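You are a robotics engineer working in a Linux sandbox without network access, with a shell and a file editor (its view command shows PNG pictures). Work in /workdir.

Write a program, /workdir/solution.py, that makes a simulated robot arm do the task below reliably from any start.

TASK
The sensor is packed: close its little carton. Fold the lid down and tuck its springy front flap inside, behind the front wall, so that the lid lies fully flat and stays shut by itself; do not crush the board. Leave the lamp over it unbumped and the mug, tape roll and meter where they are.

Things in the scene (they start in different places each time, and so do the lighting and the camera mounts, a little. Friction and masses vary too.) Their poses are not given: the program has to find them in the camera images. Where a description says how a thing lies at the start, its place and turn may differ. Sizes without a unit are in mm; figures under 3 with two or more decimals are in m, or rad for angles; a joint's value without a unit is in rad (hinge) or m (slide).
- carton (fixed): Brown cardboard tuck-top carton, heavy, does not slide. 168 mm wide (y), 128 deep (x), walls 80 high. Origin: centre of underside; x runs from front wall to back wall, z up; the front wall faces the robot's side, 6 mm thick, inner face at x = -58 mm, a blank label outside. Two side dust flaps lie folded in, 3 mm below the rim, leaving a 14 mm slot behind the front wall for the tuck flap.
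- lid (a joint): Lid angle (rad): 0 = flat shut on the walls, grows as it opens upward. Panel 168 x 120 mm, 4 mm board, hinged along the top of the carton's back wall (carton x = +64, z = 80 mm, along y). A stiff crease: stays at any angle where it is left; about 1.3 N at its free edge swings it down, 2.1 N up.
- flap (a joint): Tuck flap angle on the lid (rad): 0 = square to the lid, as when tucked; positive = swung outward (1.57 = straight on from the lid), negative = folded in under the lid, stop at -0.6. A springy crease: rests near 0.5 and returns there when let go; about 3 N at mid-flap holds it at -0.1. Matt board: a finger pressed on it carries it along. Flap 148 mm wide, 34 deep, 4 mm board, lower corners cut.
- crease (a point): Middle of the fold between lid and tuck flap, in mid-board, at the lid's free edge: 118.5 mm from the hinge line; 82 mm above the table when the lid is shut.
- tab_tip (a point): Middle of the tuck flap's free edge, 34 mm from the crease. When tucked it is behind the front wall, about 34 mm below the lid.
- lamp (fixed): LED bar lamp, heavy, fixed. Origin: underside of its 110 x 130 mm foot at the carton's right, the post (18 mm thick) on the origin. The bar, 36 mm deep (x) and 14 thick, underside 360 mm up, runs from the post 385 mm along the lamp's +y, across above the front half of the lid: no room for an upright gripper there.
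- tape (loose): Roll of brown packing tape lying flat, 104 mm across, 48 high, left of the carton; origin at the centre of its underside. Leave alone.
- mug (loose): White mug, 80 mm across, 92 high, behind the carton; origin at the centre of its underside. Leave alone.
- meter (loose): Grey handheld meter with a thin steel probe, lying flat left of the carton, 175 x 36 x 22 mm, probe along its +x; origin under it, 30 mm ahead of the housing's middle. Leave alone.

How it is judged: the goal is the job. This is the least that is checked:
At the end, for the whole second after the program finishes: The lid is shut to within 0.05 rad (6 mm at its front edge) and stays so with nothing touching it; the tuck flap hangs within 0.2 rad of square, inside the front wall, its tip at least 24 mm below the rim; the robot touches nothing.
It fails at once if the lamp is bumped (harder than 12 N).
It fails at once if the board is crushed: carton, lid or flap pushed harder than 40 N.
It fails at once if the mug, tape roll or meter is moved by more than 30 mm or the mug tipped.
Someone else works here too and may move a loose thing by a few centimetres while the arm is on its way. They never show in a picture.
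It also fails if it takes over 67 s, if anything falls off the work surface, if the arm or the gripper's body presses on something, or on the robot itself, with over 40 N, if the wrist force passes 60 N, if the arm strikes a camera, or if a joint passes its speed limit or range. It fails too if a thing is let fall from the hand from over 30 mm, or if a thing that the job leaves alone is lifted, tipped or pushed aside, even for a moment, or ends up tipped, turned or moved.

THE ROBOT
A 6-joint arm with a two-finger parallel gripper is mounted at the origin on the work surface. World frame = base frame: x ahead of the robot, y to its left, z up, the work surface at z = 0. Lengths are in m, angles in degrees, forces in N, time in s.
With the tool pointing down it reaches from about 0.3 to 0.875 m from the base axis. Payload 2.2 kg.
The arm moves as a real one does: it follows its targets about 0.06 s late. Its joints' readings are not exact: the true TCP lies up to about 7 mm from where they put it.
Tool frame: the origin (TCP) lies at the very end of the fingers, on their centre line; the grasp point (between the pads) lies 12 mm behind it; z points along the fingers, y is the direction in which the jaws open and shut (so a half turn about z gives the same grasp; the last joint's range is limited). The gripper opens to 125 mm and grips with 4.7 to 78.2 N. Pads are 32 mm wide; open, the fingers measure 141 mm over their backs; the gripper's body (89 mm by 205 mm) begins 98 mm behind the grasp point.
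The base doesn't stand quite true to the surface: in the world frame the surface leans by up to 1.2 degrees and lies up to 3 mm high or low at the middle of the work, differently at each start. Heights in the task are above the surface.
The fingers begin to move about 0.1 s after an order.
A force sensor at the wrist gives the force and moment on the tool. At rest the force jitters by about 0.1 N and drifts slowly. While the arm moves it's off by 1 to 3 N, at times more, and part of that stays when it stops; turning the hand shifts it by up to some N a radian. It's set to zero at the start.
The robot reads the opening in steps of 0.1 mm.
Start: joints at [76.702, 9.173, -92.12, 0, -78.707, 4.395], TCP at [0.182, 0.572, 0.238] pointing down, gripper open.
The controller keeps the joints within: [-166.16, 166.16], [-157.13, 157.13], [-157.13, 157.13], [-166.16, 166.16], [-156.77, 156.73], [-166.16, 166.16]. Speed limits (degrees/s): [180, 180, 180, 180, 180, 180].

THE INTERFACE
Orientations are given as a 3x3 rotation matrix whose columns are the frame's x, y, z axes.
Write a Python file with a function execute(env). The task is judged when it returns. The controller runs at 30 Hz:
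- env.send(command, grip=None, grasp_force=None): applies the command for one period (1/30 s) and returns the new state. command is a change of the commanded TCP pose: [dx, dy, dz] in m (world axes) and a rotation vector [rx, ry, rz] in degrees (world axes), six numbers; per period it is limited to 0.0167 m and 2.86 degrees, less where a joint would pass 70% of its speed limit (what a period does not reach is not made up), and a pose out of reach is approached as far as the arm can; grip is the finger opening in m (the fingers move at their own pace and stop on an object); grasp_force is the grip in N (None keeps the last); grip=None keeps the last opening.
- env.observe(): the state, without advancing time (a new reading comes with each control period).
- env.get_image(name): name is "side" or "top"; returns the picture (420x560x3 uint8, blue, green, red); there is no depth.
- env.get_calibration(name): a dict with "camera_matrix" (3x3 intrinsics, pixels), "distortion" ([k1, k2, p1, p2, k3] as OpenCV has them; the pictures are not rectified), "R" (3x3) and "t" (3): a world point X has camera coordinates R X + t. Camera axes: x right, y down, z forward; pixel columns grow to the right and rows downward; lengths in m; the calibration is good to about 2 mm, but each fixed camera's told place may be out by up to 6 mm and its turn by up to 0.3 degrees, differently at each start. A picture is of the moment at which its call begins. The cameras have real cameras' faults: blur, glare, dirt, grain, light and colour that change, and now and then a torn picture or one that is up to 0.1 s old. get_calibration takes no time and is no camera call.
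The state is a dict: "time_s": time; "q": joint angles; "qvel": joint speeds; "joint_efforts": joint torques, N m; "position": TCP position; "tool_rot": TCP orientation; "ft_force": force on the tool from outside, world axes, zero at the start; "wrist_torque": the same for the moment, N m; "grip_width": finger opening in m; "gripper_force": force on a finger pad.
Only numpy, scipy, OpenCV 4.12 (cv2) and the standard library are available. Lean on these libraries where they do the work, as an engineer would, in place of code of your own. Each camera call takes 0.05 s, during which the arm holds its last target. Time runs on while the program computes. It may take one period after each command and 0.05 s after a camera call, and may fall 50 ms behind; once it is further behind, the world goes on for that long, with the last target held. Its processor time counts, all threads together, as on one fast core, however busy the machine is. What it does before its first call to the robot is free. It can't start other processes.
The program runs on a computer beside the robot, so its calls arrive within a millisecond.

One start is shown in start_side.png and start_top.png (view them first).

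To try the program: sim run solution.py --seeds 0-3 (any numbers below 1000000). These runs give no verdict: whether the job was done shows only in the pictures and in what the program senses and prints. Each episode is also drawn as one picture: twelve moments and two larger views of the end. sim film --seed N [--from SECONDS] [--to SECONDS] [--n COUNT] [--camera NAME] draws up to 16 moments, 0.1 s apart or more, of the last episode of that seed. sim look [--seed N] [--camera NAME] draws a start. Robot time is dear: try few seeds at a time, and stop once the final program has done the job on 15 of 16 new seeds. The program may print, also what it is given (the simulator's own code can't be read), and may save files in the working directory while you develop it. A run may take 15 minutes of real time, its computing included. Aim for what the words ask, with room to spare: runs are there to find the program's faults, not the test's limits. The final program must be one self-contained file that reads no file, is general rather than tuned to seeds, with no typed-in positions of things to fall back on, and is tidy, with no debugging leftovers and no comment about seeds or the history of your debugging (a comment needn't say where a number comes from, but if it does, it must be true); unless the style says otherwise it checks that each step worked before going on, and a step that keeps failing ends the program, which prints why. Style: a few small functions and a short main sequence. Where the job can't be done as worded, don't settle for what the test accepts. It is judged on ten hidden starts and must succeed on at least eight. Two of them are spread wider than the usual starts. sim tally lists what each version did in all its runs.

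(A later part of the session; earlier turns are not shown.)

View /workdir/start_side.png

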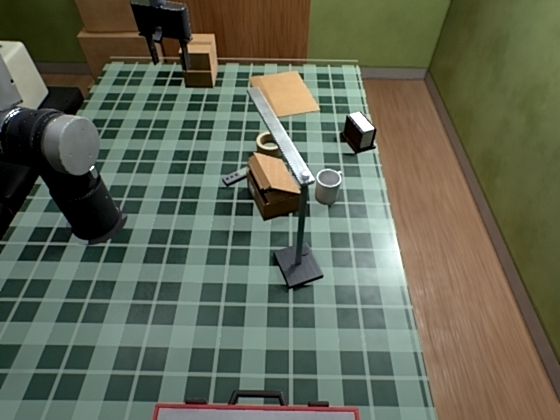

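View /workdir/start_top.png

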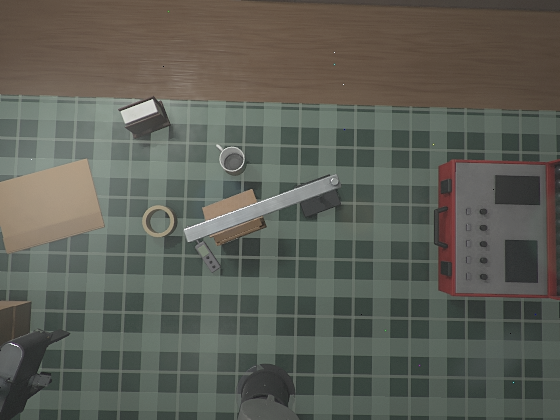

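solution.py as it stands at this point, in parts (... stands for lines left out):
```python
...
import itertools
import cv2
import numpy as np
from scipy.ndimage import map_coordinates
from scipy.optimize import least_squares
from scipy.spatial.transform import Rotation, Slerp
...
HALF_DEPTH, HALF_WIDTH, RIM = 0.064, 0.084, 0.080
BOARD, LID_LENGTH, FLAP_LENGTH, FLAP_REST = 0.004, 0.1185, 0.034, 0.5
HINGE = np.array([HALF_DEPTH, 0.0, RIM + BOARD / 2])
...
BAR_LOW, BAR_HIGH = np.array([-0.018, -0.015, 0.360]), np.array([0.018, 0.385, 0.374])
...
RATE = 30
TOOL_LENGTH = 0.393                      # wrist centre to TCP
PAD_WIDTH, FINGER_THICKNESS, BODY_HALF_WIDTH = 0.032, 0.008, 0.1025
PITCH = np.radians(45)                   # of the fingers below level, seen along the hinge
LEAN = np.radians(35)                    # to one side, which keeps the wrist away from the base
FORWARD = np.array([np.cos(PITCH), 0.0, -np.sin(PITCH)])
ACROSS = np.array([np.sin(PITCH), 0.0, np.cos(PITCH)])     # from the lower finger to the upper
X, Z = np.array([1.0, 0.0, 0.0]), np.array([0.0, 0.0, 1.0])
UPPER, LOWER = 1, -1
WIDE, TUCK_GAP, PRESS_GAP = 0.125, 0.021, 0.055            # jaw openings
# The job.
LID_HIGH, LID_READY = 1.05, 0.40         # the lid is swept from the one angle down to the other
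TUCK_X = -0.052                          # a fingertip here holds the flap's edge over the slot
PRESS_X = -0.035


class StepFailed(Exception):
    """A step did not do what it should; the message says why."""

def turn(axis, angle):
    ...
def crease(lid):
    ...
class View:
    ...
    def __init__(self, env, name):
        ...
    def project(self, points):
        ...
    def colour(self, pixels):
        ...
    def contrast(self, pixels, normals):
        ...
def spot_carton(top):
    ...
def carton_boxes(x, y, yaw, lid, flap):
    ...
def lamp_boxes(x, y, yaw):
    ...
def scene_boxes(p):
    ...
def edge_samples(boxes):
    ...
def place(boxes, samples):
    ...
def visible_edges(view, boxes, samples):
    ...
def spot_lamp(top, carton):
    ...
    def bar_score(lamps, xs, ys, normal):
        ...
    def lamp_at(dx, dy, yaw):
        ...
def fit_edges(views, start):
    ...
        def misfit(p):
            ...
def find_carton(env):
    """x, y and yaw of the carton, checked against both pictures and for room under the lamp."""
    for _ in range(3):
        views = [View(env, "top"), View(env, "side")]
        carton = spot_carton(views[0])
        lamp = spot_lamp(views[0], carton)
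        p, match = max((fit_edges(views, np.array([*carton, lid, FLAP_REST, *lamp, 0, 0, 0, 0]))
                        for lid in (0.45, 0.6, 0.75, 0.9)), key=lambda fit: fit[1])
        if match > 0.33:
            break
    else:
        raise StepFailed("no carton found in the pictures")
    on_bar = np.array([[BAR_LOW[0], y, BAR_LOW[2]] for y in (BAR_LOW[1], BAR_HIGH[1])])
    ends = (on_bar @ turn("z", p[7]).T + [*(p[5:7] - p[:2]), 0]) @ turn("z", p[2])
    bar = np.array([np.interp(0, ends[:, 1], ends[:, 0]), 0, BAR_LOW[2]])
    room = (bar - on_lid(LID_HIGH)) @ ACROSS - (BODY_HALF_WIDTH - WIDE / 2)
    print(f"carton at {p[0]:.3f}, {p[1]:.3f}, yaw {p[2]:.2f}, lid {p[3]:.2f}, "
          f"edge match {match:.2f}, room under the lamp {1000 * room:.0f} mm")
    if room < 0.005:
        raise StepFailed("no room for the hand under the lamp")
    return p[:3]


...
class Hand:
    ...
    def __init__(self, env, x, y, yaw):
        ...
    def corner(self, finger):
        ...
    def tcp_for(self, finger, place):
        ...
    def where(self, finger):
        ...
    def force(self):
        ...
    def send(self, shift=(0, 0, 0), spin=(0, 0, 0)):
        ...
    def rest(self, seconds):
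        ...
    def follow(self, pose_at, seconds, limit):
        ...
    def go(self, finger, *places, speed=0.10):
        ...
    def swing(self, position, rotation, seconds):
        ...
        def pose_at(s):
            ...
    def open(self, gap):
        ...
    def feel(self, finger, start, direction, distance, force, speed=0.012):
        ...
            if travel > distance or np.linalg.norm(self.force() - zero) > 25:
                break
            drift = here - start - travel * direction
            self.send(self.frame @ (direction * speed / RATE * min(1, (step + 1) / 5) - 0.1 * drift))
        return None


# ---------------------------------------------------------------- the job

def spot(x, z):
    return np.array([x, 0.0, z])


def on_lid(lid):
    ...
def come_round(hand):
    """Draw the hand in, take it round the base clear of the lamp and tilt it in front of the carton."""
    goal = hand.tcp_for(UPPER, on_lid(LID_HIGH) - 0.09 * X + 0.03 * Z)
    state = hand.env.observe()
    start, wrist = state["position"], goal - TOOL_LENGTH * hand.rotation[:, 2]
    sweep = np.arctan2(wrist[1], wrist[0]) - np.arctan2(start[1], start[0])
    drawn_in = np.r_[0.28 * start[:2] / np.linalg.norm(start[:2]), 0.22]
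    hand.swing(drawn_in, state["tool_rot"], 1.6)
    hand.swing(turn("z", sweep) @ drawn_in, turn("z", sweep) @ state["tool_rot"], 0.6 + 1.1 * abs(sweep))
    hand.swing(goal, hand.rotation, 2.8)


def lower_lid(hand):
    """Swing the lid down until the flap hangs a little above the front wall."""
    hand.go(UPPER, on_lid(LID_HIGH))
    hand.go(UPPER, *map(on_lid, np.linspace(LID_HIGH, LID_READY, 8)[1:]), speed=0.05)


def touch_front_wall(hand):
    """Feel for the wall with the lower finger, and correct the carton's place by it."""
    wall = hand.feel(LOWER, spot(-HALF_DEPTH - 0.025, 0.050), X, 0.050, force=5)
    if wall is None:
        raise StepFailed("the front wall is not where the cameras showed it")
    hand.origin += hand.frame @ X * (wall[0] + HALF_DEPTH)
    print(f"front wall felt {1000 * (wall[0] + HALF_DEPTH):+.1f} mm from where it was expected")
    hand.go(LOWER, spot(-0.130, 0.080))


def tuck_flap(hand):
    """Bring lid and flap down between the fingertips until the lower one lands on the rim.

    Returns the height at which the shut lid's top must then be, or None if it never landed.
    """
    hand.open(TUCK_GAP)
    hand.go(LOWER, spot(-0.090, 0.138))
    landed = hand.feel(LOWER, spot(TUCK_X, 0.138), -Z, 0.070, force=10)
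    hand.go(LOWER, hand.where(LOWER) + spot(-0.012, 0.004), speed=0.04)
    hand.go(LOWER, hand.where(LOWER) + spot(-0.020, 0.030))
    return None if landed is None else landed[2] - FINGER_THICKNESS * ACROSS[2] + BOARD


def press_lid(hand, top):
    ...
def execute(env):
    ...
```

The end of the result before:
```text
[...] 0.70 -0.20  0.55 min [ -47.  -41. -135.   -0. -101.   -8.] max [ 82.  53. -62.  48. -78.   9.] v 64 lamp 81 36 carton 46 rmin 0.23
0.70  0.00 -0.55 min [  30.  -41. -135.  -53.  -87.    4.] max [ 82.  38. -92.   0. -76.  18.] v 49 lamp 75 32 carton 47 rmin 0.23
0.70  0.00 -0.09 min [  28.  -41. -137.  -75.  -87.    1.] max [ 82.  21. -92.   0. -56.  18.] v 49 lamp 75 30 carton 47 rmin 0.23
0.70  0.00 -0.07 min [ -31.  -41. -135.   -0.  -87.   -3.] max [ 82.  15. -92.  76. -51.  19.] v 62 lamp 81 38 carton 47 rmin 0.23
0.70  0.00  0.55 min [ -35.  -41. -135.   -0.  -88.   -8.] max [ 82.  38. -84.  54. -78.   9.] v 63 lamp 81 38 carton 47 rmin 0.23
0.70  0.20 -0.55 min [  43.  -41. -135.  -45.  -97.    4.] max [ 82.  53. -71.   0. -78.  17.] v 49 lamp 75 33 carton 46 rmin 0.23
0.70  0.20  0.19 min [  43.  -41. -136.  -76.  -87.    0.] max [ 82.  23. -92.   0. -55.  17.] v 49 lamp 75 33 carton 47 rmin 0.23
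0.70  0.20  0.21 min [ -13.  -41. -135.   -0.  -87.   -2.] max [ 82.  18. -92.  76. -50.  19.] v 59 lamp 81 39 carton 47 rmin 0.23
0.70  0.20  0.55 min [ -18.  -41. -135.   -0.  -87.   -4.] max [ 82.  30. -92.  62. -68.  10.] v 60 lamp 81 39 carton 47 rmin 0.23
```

```bash
cd /workdir; sed -i 's/np.r_\[0.28 \* start/np.r_[0.245 * start/' solution.py; OMP_NUM_THREADS=1 python3 transit.py | head -8
cat > mkdbg.sh <<'E'
cp solution.py dbg.py; cat >> dbg.py <<'F'

import pickle
_exec, _send, LOG, IM = execute, Hand.send, [], []
def send(self,*a):
    _send(self,*a); s=self.env.observe()
    LOG.append(np.r_[s['time_s'],1e3*self.where(LOWER),self.force(),s['grip_width']*1e3,s['q']])
Hand.send=send
def execute(env):
    _exec(env)
    k='%.5f'%env.get_calibration('top')['t'][0]
    pickle.dump((np.array(LOG),env.get_image('side'),env.get_image('top')),open('/workdir/data/log_%s.pkl'%k,'wb')); print('log',k)
F
E
sh mkdbg.sh; sim run dbg.py --seeds 0 --film
```

```text
0.45 -0.20 -0.55 min [  22.  -49. -150.  -62.  -91.    4.] max [ 83.   9. -92.   0. -66.  27.] v 56 lamp 75 33 carton 46 rmin 0.18
0.45 -0.20 -0.51 min [  21.  -49. -152.  -64.  -91.    4.] max [ 83.   9. -92.   0. -64.  27.] v 56 lamp 75 33 carton 46 rmin 0.17
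0.45 -0.20 -0.49 min [ -80.  -49. -152.   -0.  -91.  -11.] max [ 83.   9. -92.  67. -62.  16.] v 68 lamp 81 39 carton 46 rmin 0.15
0.45 -0.20  0.55 min [ -63.  -49. -138.   -0. -103.  -26.] max [ 83.  35. -92.  39. -78.  11.] v 66 lamp 42 39 carton 37 rmin 0.20
0.45  0.00 -0.55 min [  46.  -49. -139.  -44.  -91.    4.] max [ 83.  18. -92.   0. -78.  32.] v 56 lamp 75 33 carton 44 rmin 0.20
0.45  0.00 -0.09 min [  51.  -49. -155.  -60.  -91.    4.] max [ 83.   9. -92.   0. -68.  29.] v 56 lamp 75 33 carton 46 rmin 0.15
0.45  0.00 -0.07 min [ -64.  -50. -155.   -0.  -91.  -12.] max [ 83.   9. -92.  63. -65.  13.] v 66 lamp 77 38 carton 45 rmin 0.12
0.45  0.00  0.55 min [ -52.  -49. -138.   -0.  -93.  -23.] max [ 83.  18. -92.  48. -78.  11.] v 65 lamp 24 39 carton 44 rmin 0.20
seed 0: ran (23.23 s, 0.8 s of it while the program computed)
  peaks (forces smoothed over 0.04 s; joint_speed as a share of its limit): {'wrist_N': 16.05, 'joint_speed': 0.32}
  printed:
    carton at 0.523, -0.024, yaw -0.41, lid 0.59, edge match 0.55, room under the lamp 52 mm
    front wall felt -10.9 mm from where it was expected
    Stopped: the hand met something in its way
    log -0.01957
seed 0 drawn, picture: /workdir/pics/film_28_0.png
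1 run
```

View /workdir/pics/film_28_0.png

```bash
cd /workdir; cat > lg.py <<'E'
import pickle,sys,numpy as np
L=pickle.load(open(f'data/log_{sys.argv[1]}.pkl','rb'))[0]
a,b,n=float(sys.argv[2]),float(sys.argv[3]),int(sys.argv[4])
for r in L[(L[:,0]>=a)&(L[:,0]<=b)][::n]: print('%.2f  p %6.1f %5.1f %6.1f  F %5.1f %5.1f %5.1f  w %5.1f'%tuple(r[:8]))
E
python3 lg.py -0.01957 7 22.3 4; python3 lg.py -0.01957 22.3 30 1
```

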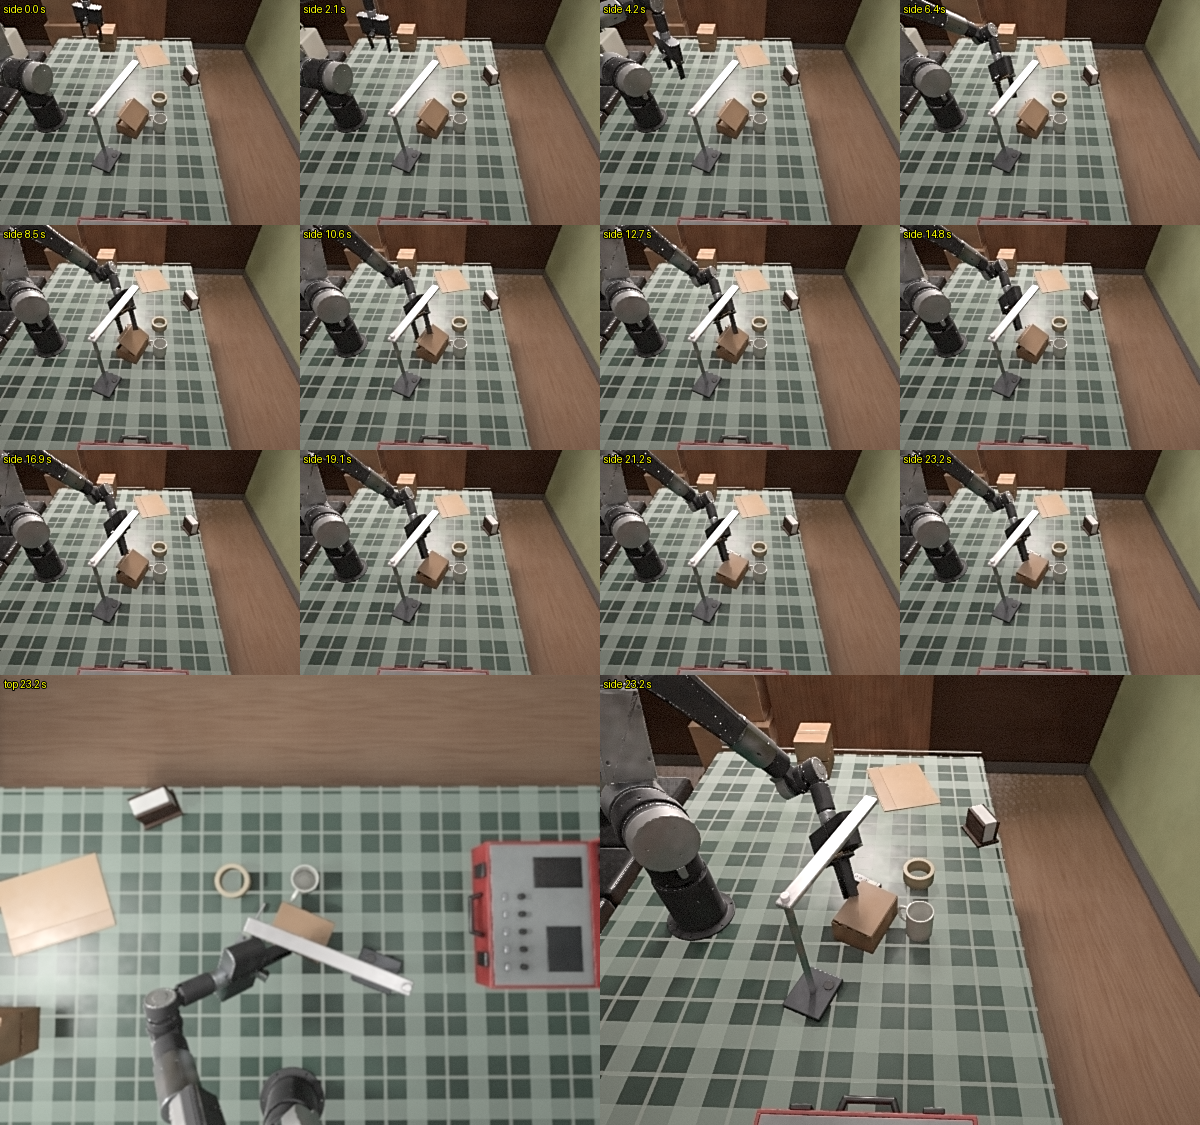

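```text
7.00  p -164.7   0.2  108.2  F   0.5   0.1  -0.4  w 125.0
7.13  p -162.4   0.5  109.4  F   0.4   0.0  -0.3  w 125.0
7.27  p -162.1   0.5  109.8  F   0.3   0.0  -0.4  w 125.0
7.40  p -161.9   0.4  109.9  F   0.1   0.3  -0.4  w 125.0
7.53  p -158.0   0.2  109.4  F   0.0   0.3  -0.2  w 125.0
7.67  p -149.4   0.2  106.2  F  -0.2  -0.1  -0.6  w 125.0
7.80  p -137.3   0.0  101.9  F   0.3   0.3  -0.2  w 125.0
7.93  p -123.0  -0.2   97.1  F  -0.0   0.6   0.1  w 125.0
8.07  p -108.1  -0.3   92.1  F   0.1   0.3  -0.4  w 125.0
8.20  p  -94.1  -0.4   87.5  F   0.2  -0.1  -0.3  w 125.0
8.33  p  -82.6  -0.4   83.7  F   1.2  -0.7  -0.1  w 125.0
8.47  p  -74.9  -0.4   81.1  F   0.7  -0.3  -0.4  w 125.0
8.60  p  -73.3  -0.6   80.3  F -13.0   4.3   8.2  w 125.0
8.73  p  -73.3  -0.6   80.4  F -12.8   4.0   7.9  w 125.0
8.87  p  -73.3  -0.5   80.4  F -12.8   3.8   7.7  w 125.0
9.00  p  -73.6  -0.4   80.5  F  -8.4   0.3   7.6  w 125.0
9.13  p  -75.4   0.5   78.4  F  -0.3  -2.0   3.0  w 125.0
9.27  p  -80.5   1.4   73.1  F   1.2   0.0   0.1  w 125.0
9.40  p  -87.1   0.8   67.9  F   0.4  -0.4   0.3  w 125.0
9.53  p  -93.5   0.8   61.9  F   0.8  -0.0  -0.4  w 125.0
9.67  p  -99.2   0.8   55.5  F   0.8  -0.4   0.2  w 125.0
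9.80  p -104.1   0.7   49.0  F   0.5  -0.1  -0.2  w 125.0
9.93  p -107.8   0.6   43.0  F   0.2  -0.0  -0.5  w 125.0
10.07  p -110.0   0.6   39.1  F   0.2   0.3   1.9  w 125.0
10.20  p -111.9   0.5   35.4  F  -0.1   0.2   1.9  w 125.0
10.33  p -112.6   0.5   33.9  F  -0.0   0.2   2.0  w 125.0
10.47  p -112.6   0.5   33.8  F   0.2   0.2   2.3  w 125.0
10.60  p -112.6   0.4   33.8  F  -0.3   0.5   2.2  w 125.0
10.73  p -108.4  -1.3   35.6  F   0.2  -1.0  -0.9  w 125.0
10.87  p  -98.9   0.3   42.3  F   0.5  -0.5  -0.3  w 125.0
11.00  p  -91.4   0.1   47.7  F   1.2  -0.2  -0.4  w 125.0
11.13  p  -88.9  -0.1   49.7  F   0.9  -0.3  -0.2  w 125.0
11.27  p  -89.0  -0.3   49.7  F   0.5  -0.2  -0.3  w 125.0
11.40  p  -89.0  -0.5   49.7  F   0.3  -0.4  -0.4  w 125.0
11.53  p  -88.9  -0.4   49.8  F   0.4  -0.3  -0.4  w 125.0
11.67  p  -88.0   0.4   50.4  F   0.4  -0.1  -0.2  w 125.0
11.80  p  -86.4   0.0   50.7  F   0.5  -0.2  -0.1  w 125.0
11.93  p  -84.7  -0.2   49.9  F   0.9  -0.1  -0.4  w 125.0
12.07  p  -83.0  -0.1   49.7  F   0.7  -0.1  -0.5  w 125.0
12.20  p  -81.4  -0.0   49.8  F   0.6  -0.2  -0.2  w 125.0
12.33  p  -79.7   0.0   49.8  F   0.4   0.1  -0.2  w 125.0
12.47  p  -78.1   0.0   49.9  F   0.2   0.1  -0.3  w 125.0
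12.60  p  -76.5   0.0   49.9  F   0.6   0.2  -0.2  w 125.0
12.73  p  -75.2  -0.1   49.8  F  -2.1   0.6   0.7  w 125.0
12.87  p  -63.8  -0.1   49.6  F  -8.5   2.6   3.8  w 125.0
13.00  p  -64.4   0.1   49.9  F  -0.4  -1.2  -1.4  w 125.0
13.13  p  -70.2   0.8   54.0  F   1.3   0.0  -0.1  w 125.0
13.27  p  -82.0   0.2   59.0  F   0.4   0.1  -0.6  w 125.0
13.40  p  -95.5   0.5   65.2  F   0.9   0.0  -0.5  w 125.0
13.53  p -108.8   0.7   71.2  F   0.1   0.5  -0.7  w 125.0
13.67  p -120.0   0.7   76.3  F   0.4  -0.0  -0.2  w 125.0
13.80  p -127.2   0.7   79.6  F   0.2  -0.5   0.1  w 125.0
13.93  p -129.5   0.6   80.5  F   0.3   0.1  -0.1  w 125.0
14.07  p  -92.7   0.5  117.3  F   0.6   0.3  -0.2  w 125.0
14.20  p  -92.7   0.4  117.3  F   0.7   0.0  -0.4  w 115.6
14.33  p  -92.7   0.4  117.3  F   0.6  -0.1  -0.3  w  81.6
14.47  p  -92.7   0.5  117.3  F   0.6  -0.1  -0.3  w  45.0
14.60  p  -92.7   0.4  117.2  F   0.6   0.0  -0.2  w  22.8
14.73  p  -92.7   0.4  117.2  F   0.6   0.1  -0.4  w  21.1
14.87  p  -92.8  -1.2  119.5  F   0.3  -0.6  -1.5  w  21.0
15.00  p  -91.7  -1.6  127.4  F   0.4  -0.6  -0.9  w  21.0
15.13  p  -90.2  -0.5  135.6  F   0.1  -0.1   0.1  w  21.0
15.27  p  -89.8  -0.1  138.4  F   0.8  -0.0   0.1  w  21.0
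15.40  p  -90.0  -0.3  138.2  F   0.7   0.0  -0.3  w  21.0
15.53  p  -88.5  -1.2  138.2  F  -0.3  -0.8  -0.3  w  21.0
15.67  p  -80.0  -0.4  138.2  F   0.7   0.2  -0.5  w  21.0
15.80  p  -68.6  -0.3  138.0  F   0.6   0.2  -0.3  w  21.0
15.93  p  -58.2  -0.4  137.8  F   1.0   0.0  -0.5  w  21.0
16.07  p  -52.2  -0.3  137.8  F   1.4  -0.2  -0.3  w  21.0
16.20  p  -51.7  -0.1  137.8  F   0.4  -0.0  -0.4  w  21.0
16.33  p  -51.7  -0.1  137.8  F   0.5  -0.1  -0.2  w  21.0
16.47  p  -51.7  -0.2  137.8  F   0.4  -0.2  -0.3  w  21.0
16.60  p  -51.7   0.3  137.5  F   0.4  -0.2  -0.1  w  21.0
16.73  p  -51.7   0.9  136.3  F   0.4   0.0  -0.3  w  21.0
16.87  p  -51.7   0.9  134.8  F   0.8   0.1  -0.1  w  21.0
17.00  p  -52.2  -0.1  132.8  F   0.6  -0.3  -0.2  w  21.0
17.13  p  -52.1  -0.1  131.3  F   0.7  -0.0   0.8  w  21.0
17.27  p  -52.1  -0.1  129.7  F   0.6  -0.2   0.9  w  21.0
17.40  p  -52.1  -0.1  128.0  F   0.4  -0.3   1.1  w  21.0
17.53  p  -52.2  -0.1  126.3  F   0.4  -0.2   0.8  w  21.0
17.67  p  -52.2  -0.1  124.6  F  -0.1  -0.4   1.2  w  21.0
17.80  p  -52.2  -0.0  123.0  F  -0.1  -0.4   1.5  w  21.0
17.93  p  -52.1  -0.0  121.3  F  -0.4  -0.1   1.7  w  21.0
18.07  p  -51.9  -0.1  119.7  F  -0.7   0.1   1.8  w  21.0
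18.20  p  -51.9  -0.1  118.1  F  -0.8  -0.2   1.4  w  21.0
18.33  p  -51.9  -0.1  116.5  F  -0.8  -0.0   1.8  w  21.0
18.47  p  -52.0  -0.1  114.9  F  -1.1   0.1   1.6  w  21.0
18.60  p  -52.0  -0.1  113.3  F  -1.7   0.2   1.9  w  21.0
18.73  p  -52.0  -0.1  111.7  F  -1.7   0.3   1.9  w  21.0
18.87  p  -52.0  -0.1  110.1  F  -2.0   0.4   1.8  w  21.0
19.00  p  -52.0  -0.1  108.5  F  -2.1  -0.1   1.9  w  21.0
19.13  p  -52.0  -0.1  106.9  F  -2.4   0.0   2.0  w  21.0
19.27  p  -52.0  -0.1  105.3  F  -2.9   0.1   1.9  w  21.0
19.40  p  -52.0  -0.1  103.7  F  -2.9  -0.1   1.7  w  21.0
19.53  p  -52.0  -0.0  102.1  F  -3.1   0.0   1.9  w  21.0
19.67  p  -52.0  -0.0  100.5  F  -3.4   0.2   1.8  w  21.0
19.80  p  -52.0  -0.0   98.9  F  -3.6   0.0   2.0  w  21.0
19.93  p  -52.0  -0.0   97.3  F  -3.6  -0.2   1.8  w  21.0
20.07  p  -52.0   0.0   95.7  F  -3.6  -0.1   1.7  w  21.0
20.20  p  -52.0   0.0   94.1  F  -3.9  -0.3   2.0  w  21.0
20.33  p  -52.0   0.0   92.5  F  -4.0  -0.3   1.8  w  21.0
20.47  p  -52.0   0.0   90.9  F  -4.2  -0.5   1.7  w  21.0
20.60  p  -52.0   0.0   89.3  F  -4.0  -0.3   1.7  w  21.0
20.73  p  -52.0   0.0   87.7  F  -4.6  -0.3   1.4  w  21.0
20.87  p  -52.0   0.0   86.0  F  -4.5  -0.3   1.6  w  21.0
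21.00  p  -52.0   0.0   84.4  F  -4.8  -0.4   1.5  w  21.0
21.13  p  -52.0   0.0   82.9  F  -4.8   0.0   2.1  w  21.0
21.27  p  -51.5   0.0   82.3  F  -5.0   0.4   4.9  w  21.0
21.40  p  -51.1  -0.0   81.8  F  -5.4   1.1   7.7  w  21.0
21.53  p  -50.7  -0.0   81.3  F  -5.9   1.7  10.7  w  21.0
21.67  p  -50.6  -0.0   81.2  F  -5.1   1.7  10.5  w  21.0
21.80  p  -51.1   0.1   81.3  F   8.0  -3.4   3.1  w  20.9
```

```bash
cd /workdir; python3 - <<'E'
s=open('solution.py').read()
def rep(a,b):
    global s
    assert a in s,a
    s=s.replace(a,b)
rep('''LID_HIGH, LID_READY = 1.05, 0.40         # the lid is swept from the one angle down to the other
''','''ABOVE_LID = np.array([-0.005, 0.0, 0.185])   # where the upper finger starts its sweep
LID_READY = 0.40                         # lid angle with the flap just above the front wall
''')
rep("(bar - on_lid(LID_HIGH))","(bar - ABOVE_LID)")
rep("on_lid(LID_HIGH) - 0.09 * X + 0.03 * Z","ABOVE_LID - 0.07 * X + 0.015 * Z")
rep('''    hand.go(UPPER, on_lid(LID_HIGH))
    hand.go(UPPER, *map(on_lid, np.linspace(LID_HIGH, LID_READY, 8)[1:]), speed=0.05)
''','''    hand.go(UPPER, ABOVE_LID)
    hand.go(UPPER, *map(on_lid, np.linspace(0.75, LID_READY, 5)), speed=0.05)
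''')
a=s.index("    def feel(");b=s.index("# ---------------------------------------------------------------- the job")
s=s[:a]+'''    def feel(self, finger, start, direction, distance, force, speed=0.015):
        """Creep along a line until it resists with the force, then ease off.

        Returns where the fingertip was stopped, or None if it was not.
        """
        self.go(finger, start)
        zero, first = self.rest(0.2), self.where(finger)
        sent = np.zeros(3)
        for step in range(int(2 * distance / speed * RATE)):
            here, load = self.where(finger), zero - self.force()
            travel, stopped = (here - start) @ direction, load @ direction > force
            if stopped or travel > distance or np.linalg.norm(load) > 25:
                break
            drift = here - start - travel * direction
            shift = direction * speed / RATE * min(1, (step + 1) / 5) - 0.1 * drift
            self.send(self.frame @ shift)
            sent += shift
        overrun = (sent - (here - first)) @ direction
        for _ in range(6):
            self.send(self.frame @ direction * -overrun / 6)
        self.rest(0.1)
        return here if stopped else None


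'''+s[b:]
rep('''0.070, force=10)
    hand.go(LOWER, hand.where(LOWER) + spot(-0.012, 0.004), speed=0.04)
    hand.go(LOWER, hand.where(LOWER) + spot(-0.020, 0.030))
''','''0.070, force=7)
    hand.go(LOWER, hand.where(LOWER) - 0.045 * FORWARD + 0.002 * Z, speed=0.05)
''')
rep("spot(-HALF_DEPTH - 0.025, 0.050), X, 0.050","spot(-HALF_DEPTH - 0.030, 0.050), X, 0.055")
open('solution.py','w').write(s)
E
sh mkdbg.sh; sim run dbg.py --seeds 0-1 --film
```

```text
seed 0: ran (30.33 s, 0.8 s of it while the program computed)
  peaks (forces smoothed over 0.04 s; joint_speed as a share of its limit): {'wrist_N': 18.86, 'joint_speed': 0.32}
  printed:
    carton at 0.523, -0.024, yaw -0.41, lid 0.59, edge match 0.55, room under the lamp 55 mm
    front wall felt -11.0 mm from where it was expected
    top 0.08026266270528196 stop [-0.03468303 -0.00095363  0.0809224 ]
    True
    log -0.01957
seed 1: ran (32.07 s, 0.87 s of it while the program computed)
  peaks (forces smoothed over 0.04 s; joint_speed as a share of its limit): {'wrist_N': 16.4, 'joint_speed': 0.35}
  printed:
    carton at 0.553, 0.089, yaw 0.36, lid 0.55, edge match 0.53, room under the lamp 58 mm
    front wall felt -12.2 mm from where it was expected
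    top 0.07950332579953501 stop [-3.45304243e-02 -6.53893959e-05  8.03686213e-02]
    True
    log 0.00335
seed 0 drawn, picture: /workdir/pics/film_30_0.png
seed 1 drawn, picture: /workdir/pics/film_30_1.png
2 run
```

View /workdir/pics/film_30_1.png

```bash
cd /workdir; python3 lg.py -0.01957 19.8 30 3; echo; python3 lg.py 0.00335 9 32 6; python3 - <<'E'
import pickle,numpy as np
for k in ('-0.01957','0.00335'):
    L=pickle.load(open(f'data/log_{k}.pkl','rb'))[0];F=np.linalg.norm(L[:,4:7],axis=1)
    print(L[F>13,0].round(2),F[F>13].round(1))
E
```

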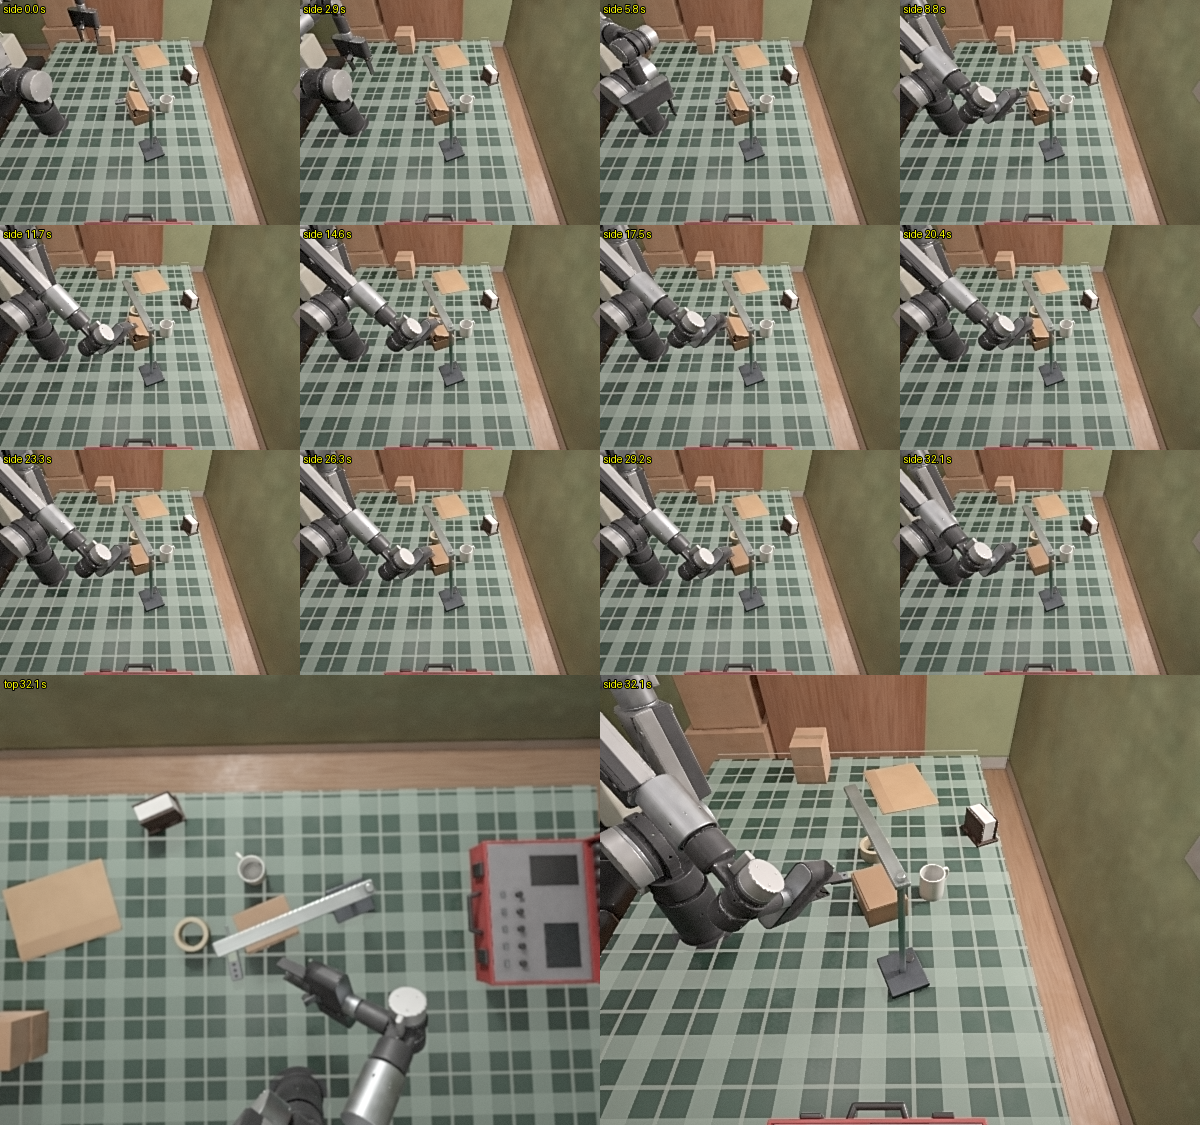

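```text
19.80  p  -52.0  -0.0   91.6  F  -4.5   0.1   1.8  w  21.0
19.90  p  -52.0   0.0   90.1  F  -4.7  -0.3   1.7  w  21.0
20.00  p  -52.0   0.0   88.6  F  -4.5  -0.0   1.6  w  21.0
20.10  p  -52.0   0.0   87.0  F  -4.5  -0.2   1.6  w  21.0
20.20  p  -52.0   0.0   85.5  F  -4.7  -0.2   1.7  w  21.0
20.30  p  -52.1   0.0   83.9  F  -4.8  -0.0   1.6  w  21.0
20.40  p  -51.9  -0.0   82.8  F  -5.1   0.1   3.0  w  21.0
20.50  p  -51.5  -0.0   82.2  F  -5.2   0.6   5.6  w  21.0
20.60  p  -51.1  -0.0   81.8  F  -5.4   1.4   8.3  w  21.0
20.70  p  -51.0  -0.0   81.7  F  -4.5   0.7   6.7  w  21.0
20.80  p  -51.1   0.1   81.9  F  -1.9  -1.4   2.2  w  21.0
20.90  p  -51.2   0.1   81.9  F   0.6  -2.1   0.5  w  21.0
21.00  p  -51.4   0.1   81.9  F   2.9  -2.6  -0.7  w  21.0
21.10  p  -52.6   0.1   82.9  F   3.0  -1.1  -1.4  w  21.0
21.20  p  -56.0   0.0   84.7  F  -2.1  -0.4  -2.8  w  21.0
21.30  p  -58.2   0.6   89.3  F   0.4   0.5  -0.3  w  21.0
21.40  p  -62.1   0.5   93.2  F   0.7   0.3  -0.6  w  21.0
21.50  p  -66.2   0.4   97.4  F   0.7  -0.0  -0.7  w  21.0
21.60  p  -70.4   0.4  101.7  F   0.7   0.2  -0.3  w  21.0
21.70  p  -74.3   0.4  105.9  F   0.5  -0.3  -0.3  w  21.0
21.80  p  -77.8   0.3  109.5  F   0.6   0.2  -0.2  w  21.0
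21.90  p  -80.6   0.3  112.6  F   0.5  -0.0  -0.1  w  21.0
22.00  p  -82.6   0.3  114.7  F   0.3   0.1   0.0  w  21.0
22.10  p  -83.7   0.2  115.8  F   0.5  -0.1   0.0  w  21.0
22.20  p  -83.9   0.2  115.9  F   0.8   0.1  -0.5  w  21.0
22.30  p  -95.9   0.2  103.9  F   0.7   0.2  -0.4  w  21.0
22.40  p  -95.9   0.1  103.8  F   0.6   0.0  -0.5  w  24.1
22.50  p  -95.9   0.2  103.9  F   0.7   0.2  -0.4  w  46.1
22.60  p  -95.9   0.1  103.9  F   0.5   0.0  -0.4  w  53.9
22.70  p  -95.9   0.2  103.9  F   0.6   0.1  -0.4  w  54.9
22.80  p  -95.9  -0.0  102.9  F   0.6   0.1   0.7  w  55.0
22.90  p  -95.7   0.4   97.8  F   0.3   0.5   0.0  w  55.0
23.00  p  -95.1   0.1   91.8  F   0.2  -0.2  -0.4  w  55.0
23.10  p  -94.5  -0.4   87.2  F   0.3   0.1  -0.6  w  55.0
23.20  p  -94.2  -0.5   85.8  F   0.4  -0.1  -0.6  w  55.0
23.30  p  -94.0  -0.2   86.1  F   0.7   0.5  -0.2  w  55.0
23.40  p  -93.8  -0.3   85.9  F   0.1  -0.0  -0.1  w  55.0
23.50  p  -91.4  -0.2   84.0  F  -0.1   0.6   0.1  w  55.0
23.60  p  -87.2  -0.7   79.2  F   0.6   0.1  -0.0  w  55.0
23.70  p  -81.7  -0.5   74.0  F  -0.0  -0.1  -0.1  w  55.0
23.80  p  -77.0  -0.7   69.3  F   1.1   0.4  -0.6  w  55.0
23.90  p  -74.2  -0.8   66.5  F   1.0   0.1  -0.7  w  55.0
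24.00  p  -73.8  -0.5   66.3  F   0.2  -0.2  -0.1  w  55.0
24.10  p  -73.8  -0.7   66.2  F   0.5  -0.2  -0.3  w  55.0
24.20  p  -73.6  -0.3   66.5  F   0.8   0.2  -0.0  w  55.0
24.30  p  -73.7  -0.5   66.5  F   0.7  -0.3  -0.3  w  55.0
24.40  p  -73.6  -0.2   66.5  F   0.7  -0.2  -0.1  w  55.0
24.50  p  -73.6   0.5   65.6  F   0.7  -0.0  -0.1  w  55.0
24.60  p  -73.8   0.3   63.8  F   0.5  -0.1  -0.0  w  55.0
24.70  p  -73.8   0.5   62.3  F   0.4   0.1  -0.1  w  55.0
24.80  p  -73.9   0.3   60.7  F   0.3  -0.0  -0.1  w  55.0
24.90  p  -73.9   0.4   59.2  F   0.5   0.1  -0.2  w  55.0
25.00  p  -73.9   0.4   57.7  F   0.5  -0.2  -0.2  w  55.0
25.10  p  -73.8   0.4   56.7  F  -0.4   0.2   1.7  w  55.0
25.20  p  -73.9   0.4   55.2  F  -0.7   0.1   1.9  w  55.0
25.30  p  -74.0   0.3   53.5  F  -0.7   0.2   2.0  w  55.0
25.40  p  -74.1   0.2   51.7  F  -0.7   0.5   1.8  w  55.0
25.50  p  -74.2   0.1   50.1  F  -0.7   0.7   1.6  w  55.0
25.60  p  -74.0  -0.1   48.5  F  -0.4   0.6   1.5  w  55.0
25.70  p  -73.9  -0.3   47.0  F  -0.6   0.8   1.8  w  55.0
25.80  p  -73.9  -0.6   45.4  F  -0.4   1.1   1.5  w  55.0
25.90  p  -74.0  -0.8   43.8  F   0.1   1.4   1.5  w  55.0
26.00  p  -73.9  -1.0   42.7  F  -1.4   2.4   4.2  w  55.0
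26.10  p  -73.7  -0.9   42.3  F  -5.0   3.1   8.6  w  55.0
26.20  p  -73.6  -1.0   42.0  F  -9.4   4.2  12.6  w  55.0
26.30  p  -73.5  -1.0   41.9  F -10.4   4.4  13.6  w  55.0
26.40  p  -73.6  -0.8   42.2  F  -6.3   1.3   8.6  w  55.0
26.50  p  -73.7  -0.6   42.5  F  -3.0  -0.5   5.1  w  55.0
26.60  p  -73.7  -0.6   42.5  F  -3.1  -0.5   5.1  w  55.0
26.70  p  -73.7  -0.6   42.5  F  -3.1  -0.3   5.2  w  55.0
26.80  p  -73.7  -0.6   42.5  F  -3.1  -0.5   5.2  w  55.0
26.90  p  -73.8  -0.7   42.5  F  -2.7  -0.4   4.3  w  55.0
27.00  p  -74.0   0.1   43.8  F   0.4  -0.2  -1.3  w  55.0
27.10  p  -73.6   0.4   50.4  F   1.3   0.1  -0.5  w  55.0
27.20  p  -73.5   0.5   57.8  F   0.3  -0.5   0.0  w  55.0
27.30  p  -73.6   1.1   63.7  F   0.9   0.0  -0.4  w  55.0
27.40  p  -73.7   1.4   66.5  F   0.7  -0.0   0.3  w  55.0
27.50  p  -74.0   1.0   66.2  F   0.5   0.1  -0.5  w  55.0
27.60  p  -74.1   1.1   66.2  F   0.8   0.3  -0.5  w  55.0
27.70  p  -75.6   0.5   66.6  F   1.1   0.1  -1.1  w  55.0
27.80  p  -79.5   0.0   69.3  F   1.1   0.3  -0.7  w  55.0
27.90  p  -85.3   0.4   73.9  F   1.5  -0.3  -0.7  w  55.0
28.00  p  -92.9   0.6   79.7  F   1.1   0.1  -0.4  w  55.0
28.10  p -101.7   0.7   86.3  F   1.2   0.0  -0.3  w  55.0
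28.20  p -111.1   0.7   93.3  F   0.3  -0.1  -0.5  w  55.0
28.30  p -120.6   0.6  100.3  F   0.2   0.2  -0.1  w  55.0
28.40  p -129.4   0.6  106.8  F   0.3  -0.2   0.2  w  55.0
28.50  p -137.1   0.5  112.4  F   0.1  -0.5  -0.2  w  55.0
28.60  p -143.2   0.5  116.8  F   0.5  -0.0  -0.6  w  55.0
28.70  p -147.2   0.4  119.8  F   0.4   0.1   0.2  w  55.0
28.80  p -148.9   0.3  121.0  F   0.4   0.0   0.0  w  55.0
28.90  p -149.0   0.1  120.9  F   0.6  -0.3  -0.4  w  55.0

9.00  p -163.0   0.0  111.4  F  -0.9   0.6  -0.2  w 125.0
9.20  p -161.7  -0.0  111.7  F  -1.5   0.8   0.3  w 125.0
9.40  p -148.8  -0.4  108.8  F  -1.4   0.8  -0.6  w 125.0
9.60  p -128.8   0.2  104.2  F  -1.0   1.0  -0.0  w 125.0
9.80  p -108.6   0.4   99.9  F  -0.7   0.2   0.4  w 125.0
10.00  p  -95.6   0.4   97.1  F  -0.2   0.6  -0.6  w 125.0
10.20  p  -93.3   0.3   96.7  F  -0.7   0.5  -0.1  w 125.0
10.40  p  -93.1   0.1   96.5  F  -0.8   0.6  -0.2  w 125.0
10.60  p  -92.7  -0.2   92.2  F  -0.3   0.5  -0.1  w 125.0
10.80  p  -93.6  -0.2   82.9  F  -1.0   1.1  -0.2  w 125.0
11.00  p  -94.5  -0.3   71.1  F  -0.9   0.2   0.0  w 125.0
11.20  p  -97.4  -0.2   59.1  F  -0.7   0.7  -0.2  w 125.0
11.40  p -105.1  -0.4   50.2  F  -0.6   0.3  -0.6  w 125.0
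11.60  p -110.7  -0.4   41.4  F  -1.2   0.8  -0.3  w 125.0
11.80  p -112.9  -0.3   36.7  F  -1.3   0.3   2.4  w 125.0
12.00  p -114.2  -0.2   34.2  F  -1.5  -0.2   2.1  w 125.0
12.20  p -114.2  -0.3   34.2  F  -1.5   0.3   2.2  w 125.0
12.40  p -108.4   0.4   38.0  F  -1.0   0.3  -0.3  w 125.0
12.60  p  -96.4  -0.1   47.9  F  -0.4   0.8   0.2  w 125.0
12.80  p  -94.2   0.3   49.6  F  -1.2   0.6  -0.7  w 125.0
13.00  p  -94.2   0.3   49.7  F  -1.0   0.7  -0.4  w 125.0
13.20  p  -94.0   0.2   49.8  F  -1.3   0.7  -0.2  w 125.0
13.40  p  -90.6  -0.4   50.1  F  -0.9   0.4  -0.3  w 125.0
13.60  p  -87.6   0.1   49.8  F  -0.9   0.4  -0.4  w 125.0
13.80  p  -84.5   0.1   49.9  F  -0.8   0.4  -0.5  w 125.0
14.00  p  -81.5   0.1   49.9  F  -0.9   0.5  -0.4  w 125.0
14.20  p  -78.5   0.0   50.0  F  -0.8   0.5  -0.1  w 125.0
14.40  p  -76.3   0.2   49.7  F  -4.5  -0.7   1.8  w 125.0
14.60  p  -76.0   0.2   49.6  F  -8.7  -2.0   3.9  w 125.0
14.80  p  -64.0   0.2   49.7  F  -6.9  -0.8   2.1  w 125.0
15.00  p  -68.4  -0.4   53.3  F   0.2  -0.1   0.1  w 125.0
15.20  p  -86.0  -0.2   60.7  F  -0.8   0.3  -1.1  w 125.0
15.40  p -106.3  -0.5   69.9  F  -0.5   0.3  -0.1  w 125.0
15.60  p -122.9  -0.6   77.4  F  -1.3   0.5  -0.4  w 125.0
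15.80  p -130.1  -0.6   80.5  F  -1.0   0.6  -0.5  w 125.0
16.00  p  -93.4  -0.6  117.3  F  -0.8   0.4  -0.4  w 125.0
16.20  p  -93.4  -0.5  117.2  F  -1.0   0.7  -0.5  w  90.6
16.40  p  -93.4  -0.4  117.1  F  -0.8   0.5  -0.4  w  35.8
16.60  p  -93.4  -0.4  117.1  F  -0.8   0.6  -0.4  w  21.2
16.80  p  -93.8   1.1  120.7  F  -0.9   0.7  -1.0  w  21.0
17.00  p  -90.7   0.3  134.1  F  -0.7   0.5   0.2  w  21.0
17.20  p  -89.8   0.2  138.4  F  -0.6   0.5  -0.7  w  21.0
17.40  p  -89.7   0.7  138.1  F  -1.4   0.4  -0.8  w  21.0
17.60  p  -77.5   0.2  138.0  F  -1.2   0.6  -0.2  w  21.0
17.80  p  -60.6   0.2  137.8  F  -0.6   0.6  -0.4  w  21.0
18.00  p  -51.8   0.2  137.7  F  -0.3   0.6  -0.3  w  21.0
18.20  p  -51.8   0.2  137.6  F  -0.8   0.5  -0.3  w  21.0
18.40  p  -51.8   0.2  137.6  F  -0.8   0.4  -0.4  w  21.0
18.60  p  -51.4  -0.5  136.5  F  -0.9   0.5  -0.3  w  21.0
18.80  p  -51.9  -0.4  133.2  F  -0.7   0.5  -0.3  w  21.0
19.00  p  -52.1   0.1  130.0  F  -0.7   0.5   0.5  w  21.0
19.20  p  -52.2   0.2  126.9  F  -0.9   0.4   1.2  w  21.0
19.40  p  -52.3   0.2  123.7  F  -1.0   0.3   1.2  w  21.0
19.60  p  -52.2   0.2  120.6  F  -1.6   0.6   1.6  w  21.0
19.80  p  -52.2   0.2  117.5  F  -1.8   0.5   1.6  w  21.0
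20.00  p  -52.2   0.2  114.5  F  -2.4   1.1   1.6  w  21.0
20.20  p  -52.2   0.2  111.4  F  -2.7   1.5   1.9  w  21.0
20.40  p  -52.2   0.2  108.2  F  -3.3   1.4   1.6  w  21.0
20.60  p  -52.2   0.2  105.1  F  -3.8   1.3   1.8  w  21.0
20.80  p  -52.0   0.1  102.4  F  -4.2   1.9   2.0  w  21.0
21.00  p  -51.9   0.0   99.5  F  -4.4   3.1   1.9  w  21.0
21.20  p  -51.9  -0.0   96.5  F  -4.7   3.7   1.6  w  21.0
21.40  p  -52.0  -0.0   93.5  F  -5.2   3.8   1.9  w  21.0
21.60  p  -52.1  -0.0   90.4  F  -5.5   3.6   1.7  w  21.0
21.80  p  -52.1   0.0   87.3  F  -5.3   3.9   1.9  w  21.0
22.00  p  -52.2   0.0   84.2  F  -5.8   3.8   1.4  w  21.0
22.20  p  -51.8   0.1   81.8  F  -6.1   3.5   3.9  w  21.0
22.40  p  -51.2   0.1   81.0  F  -6.9   3.4   7.6  w  21.0
22.60  p  -51.3   0.0   81.2  F  -4.5   5.9   1.2  w  21.0
22.80  p  -51.7  -0.5   81.6  F  -2.7   7.2  -1.8  w  21.0
23.00  p  -55.8  -3.0   85.6  F  -2.3   2.2  -1.8  w  21.0
23.20  p  -62.5  -3.3   95.4  F  -0.3   0.6  -0.6  w  21.0
23.40  p  -71.7  -1.7  103.9  F  -0.9   0.4  -0.2  w  21.0
23.60  p  -78.8  -1.2  111.0  F  -0.8   0.5  -0.1  w  21.0
23.80  p  -82.7  -1.0  114.9  F  -0.8   0.4  -0.2  w  21.0
24.00  p  -83.1  -0.9  115.2  F  -0.5   0.8  -0.4  w  21.0
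24.20  p  -95.1  -0.9  103.2  F  -0.6   0.5  -0.3  w  38.1
24.40  p  -95.1  -0.9  103.2  F  -0.5   0.5  -0.4  w  54.7
24.60  p  -95.6  -0.0   98.7  F  -1.1   0.8  -0.2  w  55.0
24.80  p  -95.2   0.5   87.2  F  -0.6   0.7  -1.0  w  55.0
25.00  p  -94.7   0.5   84.8  F  -0.4   0.1   0.1  w  55.0
25.20  p  -92.3  -0.1   84.4  F  -0.9   0.4   0.5  w  55.0
25.40  p  -83.0  -0.3   75.5  F  -0.9   0.6  -0.0  w  55.0
25.60  p  -74.4   0.1   66.8  F  -0.4   0.5  -0.6  w  55.0
25.80  p  -73.2  -0.1   65.9  F  -0.6   0.4  -0.4  w  55.0
26.00  p  -73.1  -0.1   66.3  F  -0.8   0.7  -0.2  w  55.0
26.20  p  -72.9  -0.4   66.1  F  -0.7   0.7  -0.1  w  55.0
26.40  p  -73.3  -0.7   63.0  F  -0.7   0.3  -0.2  w  55.0
26.60  p  -74.2   0.1   59.4  F  -0.7   0.7  -0.3  w  55.0
26.80  p  -74.2   0.3   56.6  F  -2.3  -0.6   2.7  w  55.0
27.00  p  -74.6   0.6   52.8  F  -2.1  -0.6   2.1  w  55.0
27.20  p  -74.3   0.6   50.0  F  -2.6   0.6   2.0  w  55.0
27.40  p  -73.8   0.1   47.1  F  -2.3   1.6   1.9  w  55.0
27.60  p  -73.6  -0.2   44.2  F  -2.0   1.8   1.7  w  55.0
27.80  p  -73.5  -0.2   42.0  F  -4.3   1.0   5.6  w  55.0
28.00  p  -73.4  -0.1   41.3  F  -9.7  -1.5  14.5  w  55.0
28.20  p  -73.2  -0.8   42.1  F  -2.4   3.6   2.9  w  55.0
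28.40  p  -72.7  -1.7   42.1  F  -0.7   2.0   2.5  w  55.0
28.60  p  -72.9  -1.7   42.1  F   0.8   1.7   2.7  w  55.0
28.80  p  -74.8  -1.6   46.7  F  -0.7   0.9  -0.7  w  55.0
29.00  p  -74.5   0.0   61.1  F  -0.3   0.6   0.4  w  55.0
29.20  p  -74.7   0.7   65.4  F  -0.6   0.5  -0.4  w  55.0
29.40  p  -75.5   1.7   65.3  F   0.1   0.6  -0.7  w  55.0
29.60  p  -83.8   2.3   71.2  F   0.3   0.4  -0.7  w  55.0
29.80  p  -99.1   1.2   83.4  F  -0.7   0.6  -0.7  w  55.0
30.00  p -117.7   0.5   97.6  F  -0.1   0.5  -0.5  w  55.0
30.20  p -134.8   0.2  110.6  F  -1.0   0.7  -0.4  w  55.0
30.40  p -146.0  -0.0  119.0  F  -0.7   0.7  -0.2  w  55.0
30.60  p -148.8   0.0  121.0  F  -0.2   0.6  -0.4  w  55.0
[26.17 26.2  26.23 26.27 26.3  26.33 26.37] [14.3 16.3 18.  19.5 17.7 16.  13.6]
[27.93 27.97 28.   28.03 28.07] [15.  16.9 17.5 16.2 14.3]
```

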